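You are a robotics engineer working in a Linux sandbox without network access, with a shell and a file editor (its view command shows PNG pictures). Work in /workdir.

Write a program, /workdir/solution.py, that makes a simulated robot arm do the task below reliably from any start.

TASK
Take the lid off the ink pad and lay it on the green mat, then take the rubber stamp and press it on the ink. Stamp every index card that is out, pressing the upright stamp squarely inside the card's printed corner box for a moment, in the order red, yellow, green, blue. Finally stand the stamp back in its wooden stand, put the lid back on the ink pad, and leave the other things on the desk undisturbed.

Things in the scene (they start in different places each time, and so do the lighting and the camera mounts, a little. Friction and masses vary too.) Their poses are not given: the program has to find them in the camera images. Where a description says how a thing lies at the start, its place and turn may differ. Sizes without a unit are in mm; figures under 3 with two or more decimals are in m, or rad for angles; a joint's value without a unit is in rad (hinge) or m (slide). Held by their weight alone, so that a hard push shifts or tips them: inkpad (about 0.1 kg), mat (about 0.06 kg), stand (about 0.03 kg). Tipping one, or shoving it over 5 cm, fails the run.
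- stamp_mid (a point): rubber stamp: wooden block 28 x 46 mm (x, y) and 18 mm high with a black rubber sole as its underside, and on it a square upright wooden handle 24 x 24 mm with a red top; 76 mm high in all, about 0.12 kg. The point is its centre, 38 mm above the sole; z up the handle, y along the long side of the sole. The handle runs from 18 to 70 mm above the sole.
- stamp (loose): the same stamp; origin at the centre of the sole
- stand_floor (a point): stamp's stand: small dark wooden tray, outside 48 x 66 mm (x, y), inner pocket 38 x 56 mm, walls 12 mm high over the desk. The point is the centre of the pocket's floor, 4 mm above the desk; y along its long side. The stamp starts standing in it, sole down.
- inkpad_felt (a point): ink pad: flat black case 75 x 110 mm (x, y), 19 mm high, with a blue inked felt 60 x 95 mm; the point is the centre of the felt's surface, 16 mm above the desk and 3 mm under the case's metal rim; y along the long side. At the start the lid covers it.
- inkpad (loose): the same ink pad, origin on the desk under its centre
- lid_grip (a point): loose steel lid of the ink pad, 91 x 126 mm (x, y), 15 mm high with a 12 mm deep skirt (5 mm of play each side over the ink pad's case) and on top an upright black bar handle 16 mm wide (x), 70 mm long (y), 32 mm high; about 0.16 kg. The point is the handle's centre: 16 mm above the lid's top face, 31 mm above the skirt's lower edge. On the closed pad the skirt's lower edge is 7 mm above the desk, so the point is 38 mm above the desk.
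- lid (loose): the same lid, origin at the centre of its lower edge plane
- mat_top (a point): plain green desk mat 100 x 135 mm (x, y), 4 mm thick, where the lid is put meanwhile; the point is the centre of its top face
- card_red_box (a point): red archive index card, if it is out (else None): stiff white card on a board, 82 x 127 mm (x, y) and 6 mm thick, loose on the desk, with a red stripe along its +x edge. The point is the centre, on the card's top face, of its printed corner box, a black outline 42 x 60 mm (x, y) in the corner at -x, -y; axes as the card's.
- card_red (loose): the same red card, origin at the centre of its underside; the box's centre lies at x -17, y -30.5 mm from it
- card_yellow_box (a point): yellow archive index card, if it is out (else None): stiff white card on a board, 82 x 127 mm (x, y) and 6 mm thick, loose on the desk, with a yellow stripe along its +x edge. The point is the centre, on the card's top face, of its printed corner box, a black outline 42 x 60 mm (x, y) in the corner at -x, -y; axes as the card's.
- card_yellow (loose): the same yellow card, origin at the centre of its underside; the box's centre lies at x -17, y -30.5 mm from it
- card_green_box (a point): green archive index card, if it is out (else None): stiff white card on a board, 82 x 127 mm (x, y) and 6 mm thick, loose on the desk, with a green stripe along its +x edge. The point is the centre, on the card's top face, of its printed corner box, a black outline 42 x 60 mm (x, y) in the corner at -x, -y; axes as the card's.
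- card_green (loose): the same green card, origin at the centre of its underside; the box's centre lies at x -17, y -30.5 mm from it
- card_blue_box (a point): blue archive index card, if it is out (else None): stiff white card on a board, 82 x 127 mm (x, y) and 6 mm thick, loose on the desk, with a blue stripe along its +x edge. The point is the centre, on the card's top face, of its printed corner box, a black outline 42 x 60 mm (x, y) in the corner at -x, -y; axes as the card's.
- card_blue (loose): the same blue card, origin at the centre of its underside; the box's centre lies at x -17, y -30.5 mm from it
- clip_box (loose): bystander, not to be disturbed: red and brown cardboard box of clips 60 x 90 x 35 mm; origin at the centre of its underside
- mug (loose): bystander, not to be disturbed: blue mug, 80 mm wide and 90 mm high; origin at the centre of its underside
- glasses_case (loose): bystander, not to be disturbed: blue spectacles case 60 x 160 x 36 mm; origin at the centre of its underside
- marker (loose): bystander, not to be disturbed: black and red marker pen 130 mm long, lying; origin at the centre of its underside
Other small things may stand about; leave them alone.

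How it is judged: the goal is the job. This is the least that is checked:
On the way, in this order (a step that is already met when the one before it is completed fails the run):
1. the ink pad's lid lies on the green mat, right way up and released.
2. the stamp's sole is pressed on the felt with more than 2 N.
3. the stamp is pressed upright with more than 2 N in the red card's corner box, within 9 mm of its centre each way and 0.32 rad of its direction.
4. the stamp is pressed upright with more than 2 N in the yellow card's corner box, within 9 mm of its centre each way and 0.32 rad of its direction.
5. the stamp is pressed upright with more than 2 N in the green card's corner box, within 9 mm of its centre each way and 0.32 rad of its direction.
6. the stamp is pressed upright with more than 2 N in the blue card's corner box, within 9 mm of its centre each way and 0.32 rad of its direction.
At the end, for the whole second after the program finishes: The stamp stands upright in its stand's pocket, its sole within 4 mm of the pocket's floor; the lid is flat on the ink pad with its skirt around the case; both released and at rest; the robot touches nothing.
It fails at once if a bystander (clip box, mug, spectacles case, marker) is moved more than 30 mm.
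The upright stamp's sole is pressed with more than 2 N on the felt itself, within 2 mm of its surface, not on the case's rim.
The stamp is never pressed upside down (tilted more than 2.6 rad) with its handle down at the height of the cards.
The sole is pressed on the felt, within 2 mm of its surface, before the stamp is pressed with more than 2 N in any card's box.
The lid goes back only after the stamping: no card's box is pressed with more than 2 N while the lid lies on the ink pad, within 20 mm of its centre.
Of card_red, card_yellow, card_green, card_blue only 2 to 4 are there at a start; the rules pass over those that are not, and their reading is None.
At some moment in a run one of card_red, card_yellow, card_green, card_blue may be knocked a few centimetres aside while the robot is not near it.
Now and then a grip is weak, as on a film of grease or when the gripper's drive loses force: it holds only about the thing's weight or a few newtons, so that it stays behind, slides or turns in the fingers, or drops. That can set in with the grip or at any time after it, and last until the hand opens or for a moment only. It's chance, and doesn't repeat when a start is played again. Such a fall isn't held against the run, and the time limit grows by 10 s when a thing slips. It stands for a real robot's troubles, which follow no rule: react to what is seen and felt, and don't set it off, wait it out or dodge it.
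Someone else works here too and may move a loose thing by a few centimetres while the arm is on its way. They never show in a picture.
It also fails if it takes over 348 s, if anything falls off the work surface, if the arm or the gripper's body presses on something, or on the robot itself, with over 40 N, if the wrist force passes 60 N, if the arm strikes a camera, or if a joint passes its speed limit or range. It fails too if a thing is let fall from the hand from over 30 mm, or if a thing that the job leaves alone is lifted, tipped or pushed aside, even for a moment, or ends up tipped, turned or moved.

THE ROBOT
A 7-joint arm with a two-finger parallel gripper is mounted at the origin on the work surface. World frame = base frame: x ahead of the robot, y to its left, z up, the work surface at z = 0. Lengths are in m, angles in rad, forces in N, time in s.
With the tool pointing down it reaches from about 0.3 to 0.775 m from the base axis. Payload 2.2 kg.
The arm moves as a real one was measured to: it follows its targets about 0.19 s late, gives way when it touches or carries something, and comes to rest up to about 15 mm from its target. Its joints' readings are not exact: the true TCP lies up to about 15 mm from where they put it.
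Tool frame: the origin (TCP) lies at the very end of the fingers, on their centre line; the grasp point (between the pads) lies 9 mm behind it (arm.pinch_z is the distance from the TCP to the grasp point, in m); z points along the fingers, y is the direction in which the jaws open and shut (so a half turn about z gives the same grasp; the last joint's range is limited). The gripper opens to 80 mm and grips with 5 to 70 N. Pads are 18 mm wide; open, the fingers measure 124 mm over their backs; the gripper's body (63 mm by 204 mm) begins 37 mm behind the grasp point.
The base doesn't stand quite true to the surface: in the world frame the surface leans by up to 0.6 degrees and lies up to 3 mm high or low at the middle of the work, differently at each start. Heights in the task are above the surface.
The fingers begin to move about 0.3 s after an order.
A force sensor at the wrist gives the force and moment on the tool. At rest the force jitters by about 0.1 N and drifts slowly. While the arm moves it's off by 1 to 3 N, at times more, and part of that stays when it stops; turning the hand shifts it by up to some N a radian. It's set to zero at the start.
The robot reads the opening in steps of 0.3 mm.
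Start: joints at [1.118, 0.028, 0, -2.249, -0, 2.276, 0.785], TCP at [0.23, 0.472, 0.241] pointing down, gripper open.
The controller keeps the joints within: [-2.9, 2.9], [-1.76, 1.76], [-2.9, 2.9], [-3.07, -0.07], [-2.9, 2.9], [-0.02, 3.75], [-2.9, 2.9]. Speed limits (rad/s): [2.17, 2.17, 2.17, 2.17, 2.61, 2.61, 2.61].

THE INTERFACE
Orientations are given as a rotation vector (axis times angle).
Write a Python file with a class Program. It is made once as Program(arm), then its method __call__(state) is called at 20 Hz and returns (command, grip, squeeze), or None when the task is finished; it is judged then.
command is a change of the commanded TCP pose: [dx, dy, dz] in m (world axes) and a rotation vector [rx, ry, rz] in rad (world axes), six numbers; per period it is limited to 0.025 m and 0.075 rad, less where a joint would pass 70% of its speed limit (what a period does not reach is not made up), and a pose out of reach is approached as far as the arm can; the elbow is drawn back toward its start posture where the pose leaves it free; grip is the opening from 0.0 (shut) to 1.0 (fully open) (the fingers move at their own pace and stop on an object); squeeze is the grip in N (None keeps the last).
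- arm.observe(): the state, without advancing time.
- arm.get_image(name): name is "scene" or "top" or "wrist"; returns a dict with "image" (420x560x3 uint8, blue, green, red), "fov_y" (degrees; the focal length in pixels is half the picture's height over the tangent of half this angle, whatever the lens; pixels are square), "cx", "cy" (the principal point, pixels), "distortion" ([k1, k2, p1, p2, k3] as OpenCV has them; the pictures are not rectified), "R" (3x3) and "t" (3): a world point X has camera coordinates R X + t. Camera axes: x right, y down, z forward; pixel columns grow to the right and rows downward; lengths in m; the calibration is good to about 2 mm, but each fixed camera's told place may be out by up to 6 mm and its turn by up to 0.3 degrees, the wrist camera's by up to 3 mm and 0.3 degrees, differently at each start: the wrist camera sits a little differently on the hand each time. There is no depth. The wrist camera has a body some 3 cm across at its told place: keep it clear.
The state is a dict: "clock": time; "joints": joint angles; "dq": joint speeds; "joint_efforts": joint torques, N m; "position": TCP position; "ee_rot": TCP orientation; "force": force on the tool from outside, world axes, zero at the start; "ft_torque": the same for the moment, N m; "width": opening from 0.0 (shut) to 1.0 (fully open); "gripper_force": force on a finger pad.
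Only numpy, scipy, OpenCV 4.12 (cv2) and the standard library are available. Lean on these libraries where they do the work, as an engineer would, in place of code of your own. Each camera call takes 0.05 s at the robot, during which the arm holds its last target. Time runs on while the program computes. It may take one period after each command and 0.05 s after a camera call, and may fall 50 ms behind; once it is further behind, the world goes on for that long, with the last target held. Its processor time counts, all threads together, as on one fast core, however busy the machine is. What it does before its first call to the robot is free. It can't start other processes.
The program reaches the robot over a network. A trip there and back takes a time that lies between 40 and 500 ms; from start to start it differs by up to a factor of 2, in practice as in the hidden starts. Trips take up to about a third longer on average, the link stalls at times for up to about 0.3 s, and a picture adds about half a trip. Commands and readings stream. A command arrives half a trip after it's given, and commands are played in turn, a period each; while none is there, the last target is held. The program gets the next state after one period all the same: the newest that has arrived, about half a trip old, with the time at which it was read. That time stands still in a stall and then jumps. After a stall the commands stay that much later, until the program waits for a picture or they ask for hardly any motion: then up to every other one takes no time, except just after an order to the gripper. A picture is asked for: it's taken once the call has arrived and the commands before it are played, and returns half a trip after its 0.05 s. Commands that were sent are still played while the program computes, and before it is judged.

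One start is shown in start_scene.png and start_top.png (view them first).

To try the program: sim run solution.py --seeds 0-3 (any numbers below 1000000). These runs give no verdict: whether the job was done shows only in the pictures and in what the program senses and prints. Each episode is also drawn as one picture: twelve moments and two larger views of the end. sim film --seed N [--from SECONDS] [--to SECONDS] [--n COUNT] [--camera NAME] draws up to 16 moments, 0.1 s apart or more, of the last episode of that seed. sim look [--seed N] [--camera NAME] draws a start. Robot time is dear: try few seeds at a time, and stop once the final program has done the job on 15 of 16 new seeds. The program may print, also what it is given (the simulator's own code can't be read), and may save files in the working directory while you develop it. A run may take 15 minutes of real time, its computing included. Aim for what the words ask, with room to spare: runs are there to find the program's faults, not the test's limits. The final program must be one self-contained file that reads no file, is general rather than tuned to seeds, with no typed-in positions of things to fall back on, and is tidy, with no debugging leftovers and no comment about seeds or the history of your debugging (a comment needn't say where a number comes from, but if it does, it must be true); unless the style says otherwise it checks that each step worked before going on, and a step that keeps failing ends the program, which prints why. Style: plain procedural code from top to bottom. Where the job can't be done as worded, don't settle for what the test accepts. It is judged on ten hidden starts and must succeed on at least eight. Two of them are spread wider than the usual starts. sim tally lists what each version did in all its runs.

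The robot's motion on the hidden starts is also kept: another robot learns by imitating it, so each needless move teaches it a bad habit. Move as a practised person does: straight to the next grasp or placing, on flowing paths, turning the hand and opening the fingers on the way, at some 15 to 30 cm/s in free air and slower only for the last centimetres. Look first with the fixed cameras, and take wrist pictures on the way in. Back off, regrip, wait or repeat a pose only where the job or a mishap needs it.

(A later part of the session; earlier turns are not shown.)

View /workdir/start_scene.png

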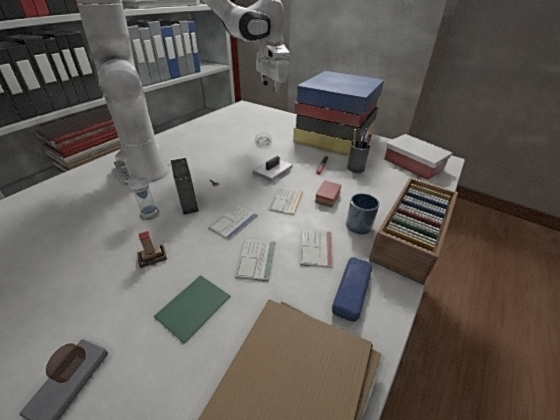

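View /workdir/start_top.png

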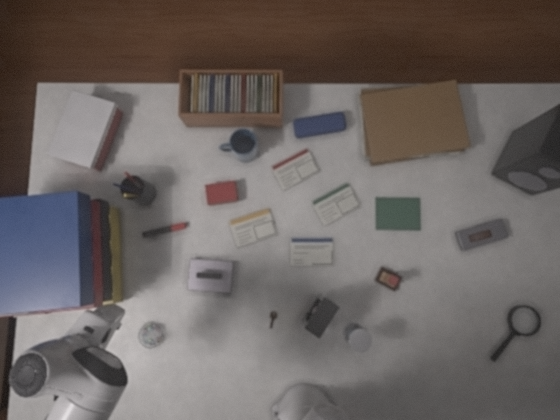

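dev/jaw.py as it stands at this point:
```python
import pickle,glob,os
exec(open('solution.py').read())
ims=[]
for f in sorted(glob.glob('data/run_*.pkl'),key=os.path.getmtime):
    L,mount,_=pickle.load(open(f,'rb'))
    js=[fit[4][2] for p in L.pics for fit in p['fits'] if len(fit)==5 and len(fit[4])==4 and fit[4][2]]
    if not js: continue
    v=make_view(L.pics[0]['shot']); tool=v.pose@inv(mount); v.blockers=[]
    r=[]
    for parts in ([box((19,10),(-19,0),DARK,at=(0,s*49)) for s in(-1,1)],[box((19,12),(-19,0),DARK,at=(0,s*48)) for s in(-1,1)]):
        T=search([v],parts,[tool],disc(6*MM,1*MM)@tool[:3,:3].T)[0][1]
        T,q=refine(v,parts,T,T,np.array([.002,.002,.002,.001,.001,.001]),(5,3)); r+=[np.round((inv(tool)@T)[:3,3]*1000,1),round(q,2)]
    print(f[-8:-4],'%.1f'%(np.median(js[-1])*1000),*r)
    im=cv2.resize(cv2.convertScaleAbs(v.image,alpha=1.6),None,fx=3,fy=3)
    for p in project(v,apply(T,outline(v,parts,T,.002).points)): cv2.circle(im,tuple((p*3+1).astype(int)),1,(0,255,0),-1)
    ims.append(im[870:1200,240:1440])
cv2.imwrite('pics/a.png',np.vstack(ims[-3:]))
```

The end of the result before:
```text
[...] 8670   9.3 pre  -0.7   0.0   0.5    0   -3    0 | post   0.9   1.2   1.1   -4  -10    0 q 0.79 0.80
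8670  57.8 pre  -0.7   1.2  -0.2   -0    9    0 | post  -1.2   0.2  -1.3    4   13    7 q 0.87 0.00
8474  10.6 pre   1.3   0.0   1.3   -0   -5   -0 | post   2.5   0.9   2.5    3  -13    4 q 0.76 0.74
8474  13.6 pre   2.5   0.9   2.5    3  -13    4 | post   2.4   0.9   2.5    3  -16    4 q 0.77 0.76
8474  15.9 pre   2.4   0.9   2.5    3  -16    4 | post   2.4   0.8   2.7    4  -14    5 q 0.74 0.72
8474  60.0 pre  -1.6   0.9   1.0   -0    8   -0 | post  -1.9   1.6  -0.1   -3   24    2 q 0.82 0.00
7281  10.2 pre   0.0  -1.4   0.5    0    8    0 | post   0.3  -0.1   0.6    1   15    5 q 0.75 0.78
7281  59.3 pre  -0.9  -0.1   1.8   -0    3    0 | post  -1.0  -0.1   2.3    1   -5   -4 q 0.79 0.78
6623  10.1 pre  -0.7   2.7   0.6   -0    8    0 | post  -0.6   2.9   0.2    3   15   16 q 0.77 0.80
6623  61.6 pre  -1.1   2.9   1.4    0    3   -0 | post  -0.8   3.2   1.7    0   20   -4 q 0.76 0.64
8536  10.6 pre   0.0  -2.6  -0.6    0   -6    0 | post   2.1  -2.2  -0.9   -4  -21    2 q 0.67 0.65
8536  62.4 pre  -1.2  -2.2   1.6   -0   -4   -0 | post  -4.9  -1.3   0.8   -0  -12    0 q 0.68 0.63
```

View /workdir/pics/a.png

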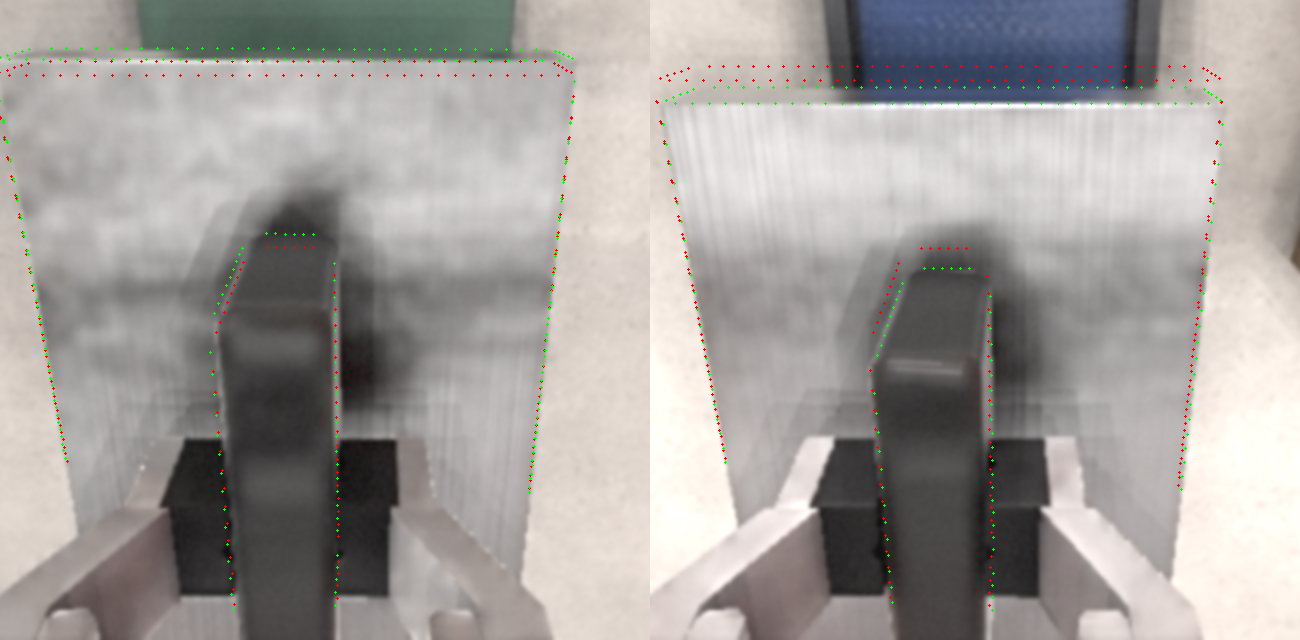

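```bash
cd /workdir && sim run solution.py --seeds 2004-2007 | tee out_d.txt; sim tally | tail -2
cat > dev/ends_pic.py <<'E'
import sys,glob,os,cv2,numpy as np
rows=[]
for s in sys.argv[1:]:
    f=max(glob.glob('pics/film_*_%s.png'%s),key=os.path.getmtime); a=cv2.imread(f)
    r=np.hstack([np.vstack([a[:225,:300],a[450:675,900:]]),a[675:]]); cv2.putText(r,s,(310,440),0,.8,(0,255,255),2); rows.append(r)
cv2.imwrite('pics/a.png',np.vstack(rows))
E
python3 dev/ends_pic.py 2000 2002 2003; cp pics/a.png pics/b.png; python3 dev/ends_pic.py 2004 2005 2006 2007
```

View /workdir/pics/b.png

View /workdir/pics/a.png

```text
seed 2004: ran (69.35 s, 2.12 s of it while the program computed)
  peaks (forces smoothed over 0.04 s; joint_speed as a share of its limit): {'wrist_N': 12.06, 'joint_speed': 0.49}; upsets: ['mat was moved 35 mm at 4.0 s', 'card_red knocked at 39.1 s']
  printed:
    67.9 s: done, stamped red, yellow, green, blue
seed 2005: ran (72.38 s, 2.35 s of it while the program computed)
  peaks (forces smoothed over 0.04 s; joint_speed as a share of its limit): {'wrist_N': 7.15, 'joint_speed': 0.53}; upsets: ['mat was moved 27 mm at 13.0 s', 'card_red knocked at 25.7 s']
  printed:
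    71.0 s: done, stamped red, yellow, green
seed 2006: ran (67.73 s, 2.17 s of it while the program computed)
  peaks (forces smoothed over 0.04 s; joint_speed as a share of its limit): {'wrist_N': 11.55, 'joint_speed': 0.6}; upsets: ['mat was moved 24 mm at 9.6 s', 'card_green knocked at 48.4 s']
  printed:
    66.3 s: done, stamped red, green, blue
seed 2007: ran (65.1 s, 1.98 s of it while the program computed)
  peaks (forces smoothed over 0.04 s; joint_speed as a share of its limit): {'wrist_N': 8.48, 'joint_speed': 0.42}; upsets: ['mat was moved 34 mm at 2.3 s', 'card_green knocked at 37.6 s']
  printed:
    63.7 s: done, stamped red, green, blue
seed 2004 drawn, picture: /workdir/pics/film_184_2004.png
seed 2005 drawn, picture: /workdir/pics/film_184_2005.png
seed 2006 drawn, picture: /workdir/pics/film_184_2006.png
seed 2007 drawn, picture: /workdir/pics/film_184_2007.png
4 run
version 18, solution.py as it stands: 8 runs, on seeds 2000-2007; peak wrist force 12 N, highest fall 0 mm, largest shift of a thing to be left alone 0 mm
version 19, dev/logged.py: 1 runs, on seeds 2001; peak wrist force 8 N, highest fall 0 mm, largest shift of a thing to be left alone 0 mm
```

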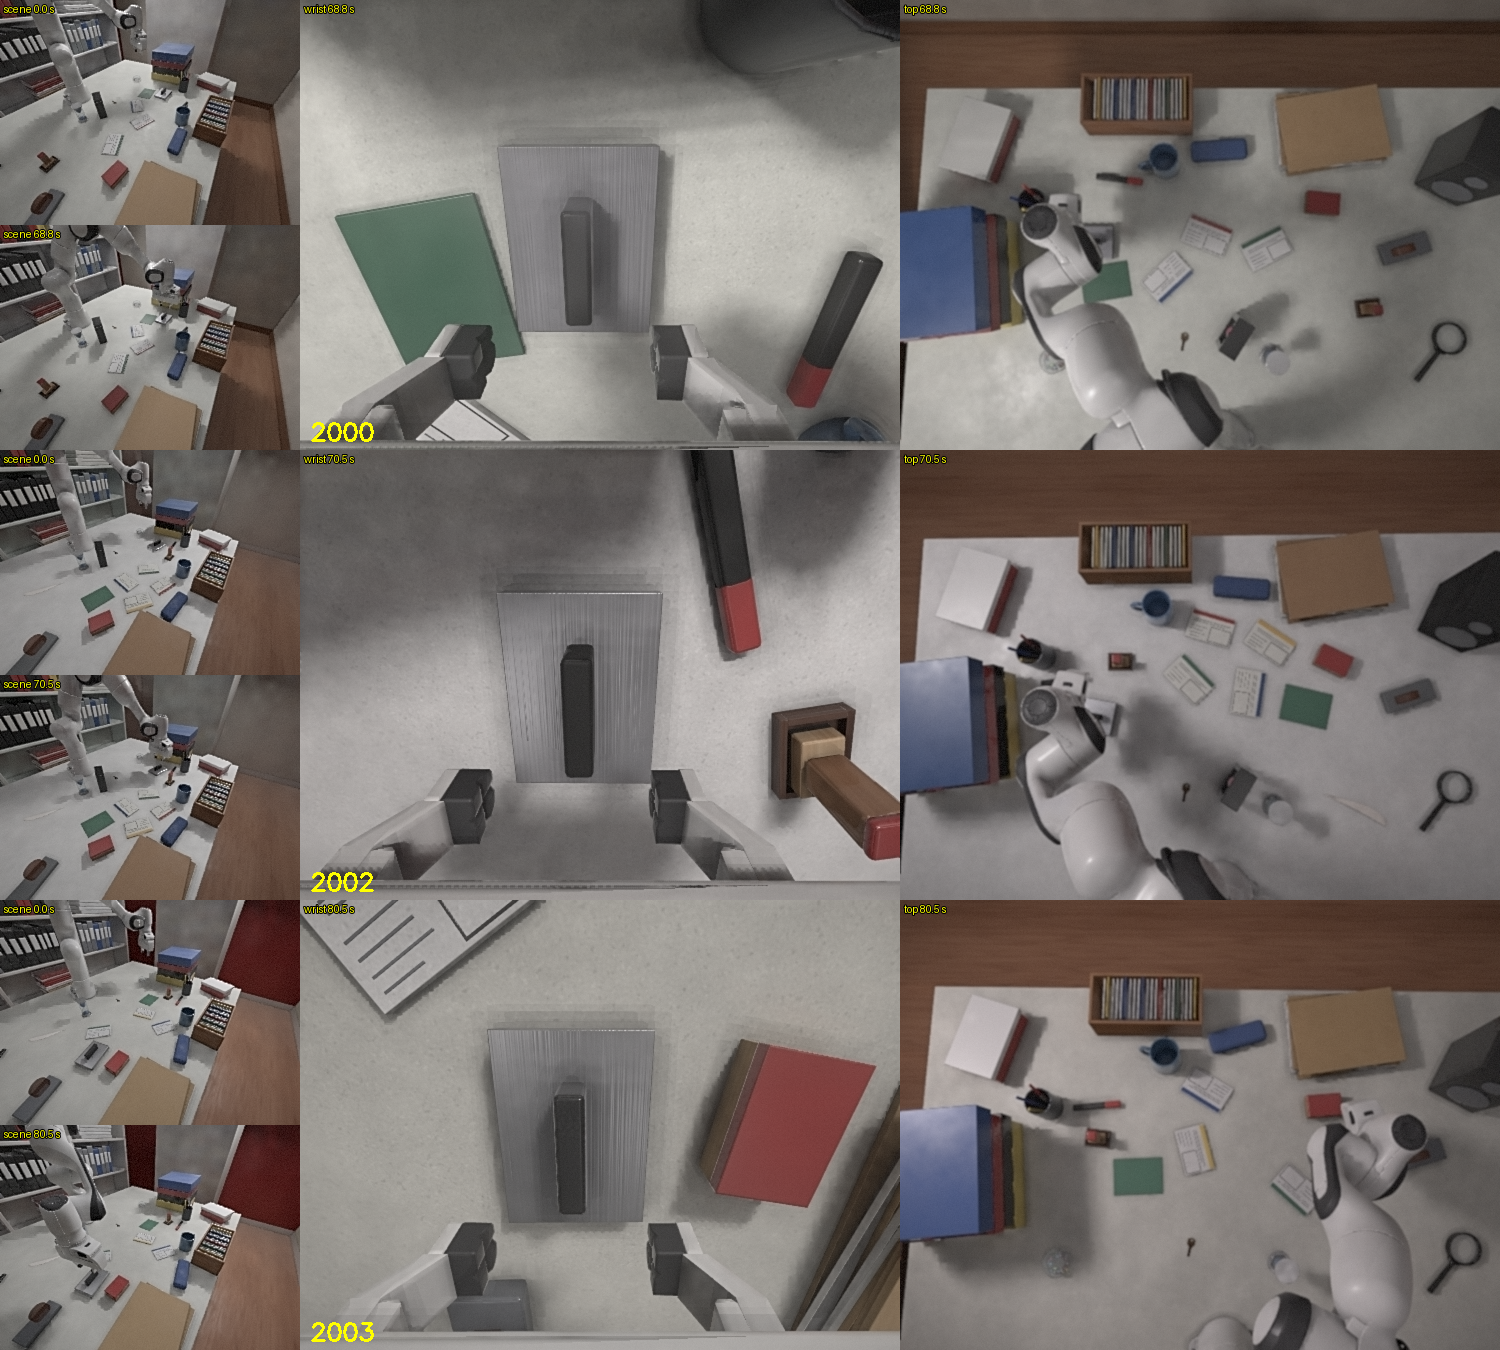

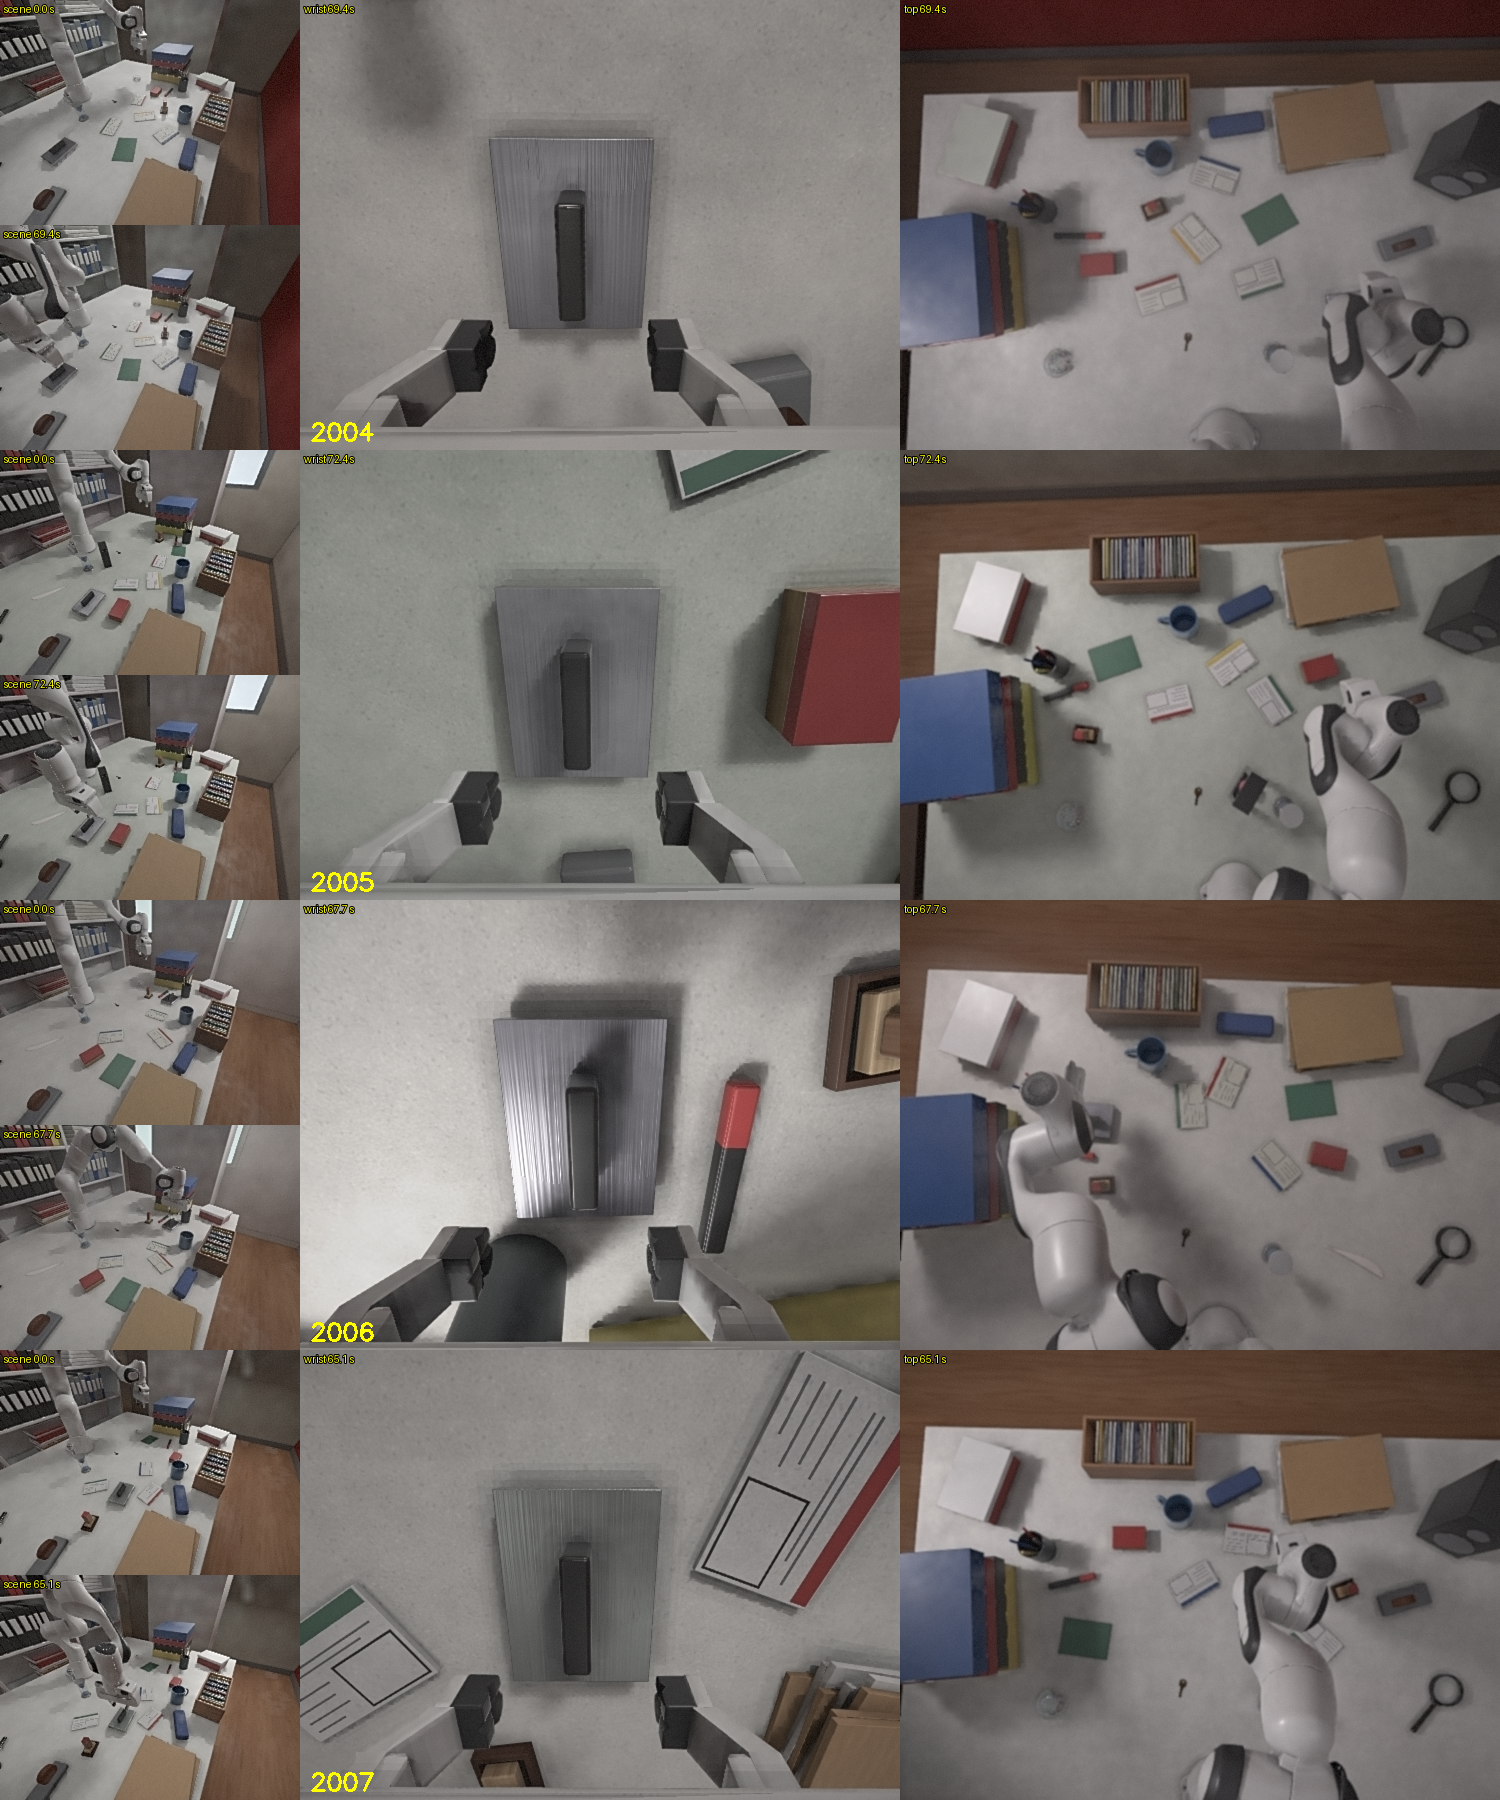

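```bash
cd /workdir && sim run solution.py --seeds 2008-2011 | tee out_e.txt; sim tally | grep "as it stands"; python3 dev/ends_pic.py 2008 2009 2010 2011
```

View /workdir/pics/a.png

```text
seed 2008: ran (69.82 s, 2.33 s of it while the program computed)
  peaks (forces smoothed over 0.04 s; joint_speed as a share of its limit): {'wrist_N': 8.57, 'joint_speed': 0.4}; upsets: ['card_red knocked at 10.4 s']
  printed:
    68.4 s: done, stamped red, yellow, green, blue
seed 2009: ran (58.49 s, 1.79 s of it while the program computed)
  peaks (forces smoothed over 0.04 s; joint_speed as a share of its limit): {'wrist_N': 8.13, 'joint_speed': 0.46}; upsets: ['mat was moved 31 mm at 4.2 s', 'card_green knocked at 44.0 s']
  printed:
    57.1 s: done, stamped yellow, green, blue
seed 2010: ran (79.66 s, 2.67 s of it while the program computed)
  peaks (forces smoothed over 0.04 s; joint_speed as a share of its limit): {'wrist_N': 15.78, 'joint_speed': 0.36}; upsets: ['card_red knocked at 26.6 s']
  printed:
    38.4 s: the stamp did not stand squarely on the red
    78.3 s: done, stamped red, yellow, green
seed 2011: ran (75.06 s, 2.34 s of it while the program computed)
  peaks (forces smoothed over 0.04 s; joint_speed as a share of its limit): {'wrist_N': 6.43, 'joint_speed': 0.44}; upsets: ['mat was moved 30 mm at 8.9 s', 'card_blue knocked at 61.1 s']
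  printed:
    44.2 s: the stamp rests on the stand's wall
    49.1 s: the stamp rests on the stand's wall
    53.9 s: the stamp rests on the stand's wall
    73.7 s: done, stamped red, yellow, blue
seed 2008 drawn, picture: /workdir/pics/film_188_2008.png
seed 2009 drawn, picture: /workdir/pics/film_188_2009.png
seed 2010 drawn, picture: /workdir/pics/film_188_2010.png
seed 2011 drawn, picture: /workdir/pics/film_188_2011.png
4 run
version 18, solution.py as it stands: 12 runs, on seeds 2000-2011; peak wrist force 16 N, highest fall 0 mm, largest shift of a thing to be left alone 15 mm
```

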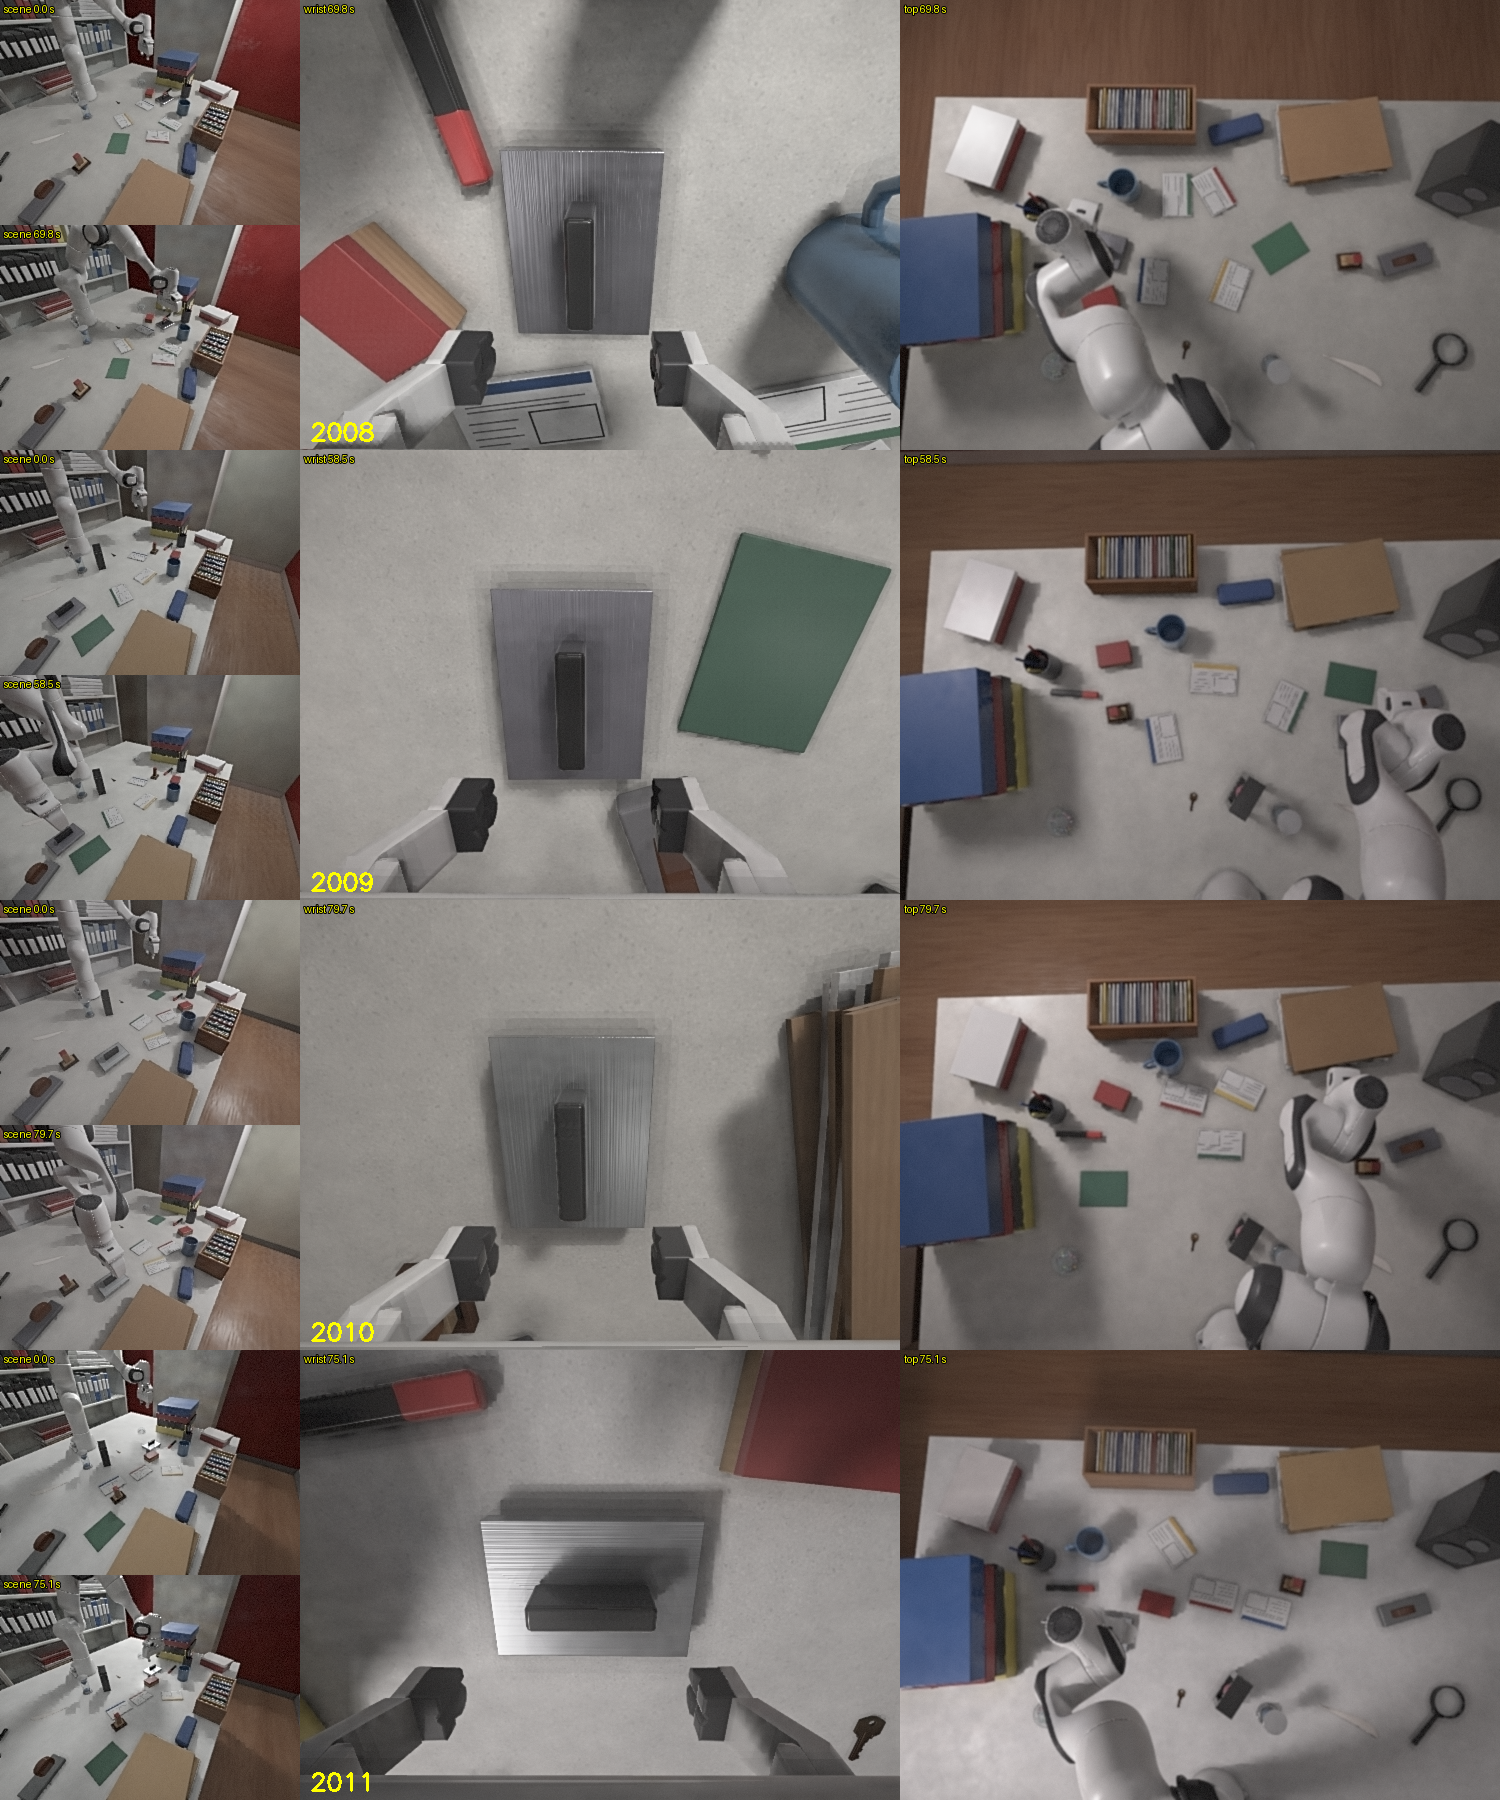

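```bash
cd /workdir && sim film --seed 2010 --camera wrist --from 32 --to 44 --n 16; sim film --seed 2011 --camera wrist --from 40.5 --to 59 --n 16; sim film --seed 2010 --camera top --from 25 --to 28.5 --n 2;  sim film --seed 2010 --camera top --from 30 --to 64 --n 2
```

View /workdir/pics/part_21_2010.png

View /workdir/pics/part_22_2011.png

```bash
cd /workdir && python3 -c "
import cv2,numpy as np
c=lambda I:cv2.resize(I[120:240,200:350],None,fx=4,fy=4,interpolation=cv2.INTER_CUBIC)
R=[]
for f in ('23','24'):
    a=cv2.imread('pics/part_%s_2010.png'%f); R.append(np.hstack([c(a[:,:600]),c(a[:,600:])]))
cv2.imwrite('pics/a.png',np.vstack(R))"
```

View /workdir/pics/a.png

```text
picture: /workdir/pics/part_21_2010.png
picture: /workdir/pics/part_22_2011.png
picture: /workdir/pics/part_23_2010.png
picture: /workdir/pics/part_24_2010.png
```

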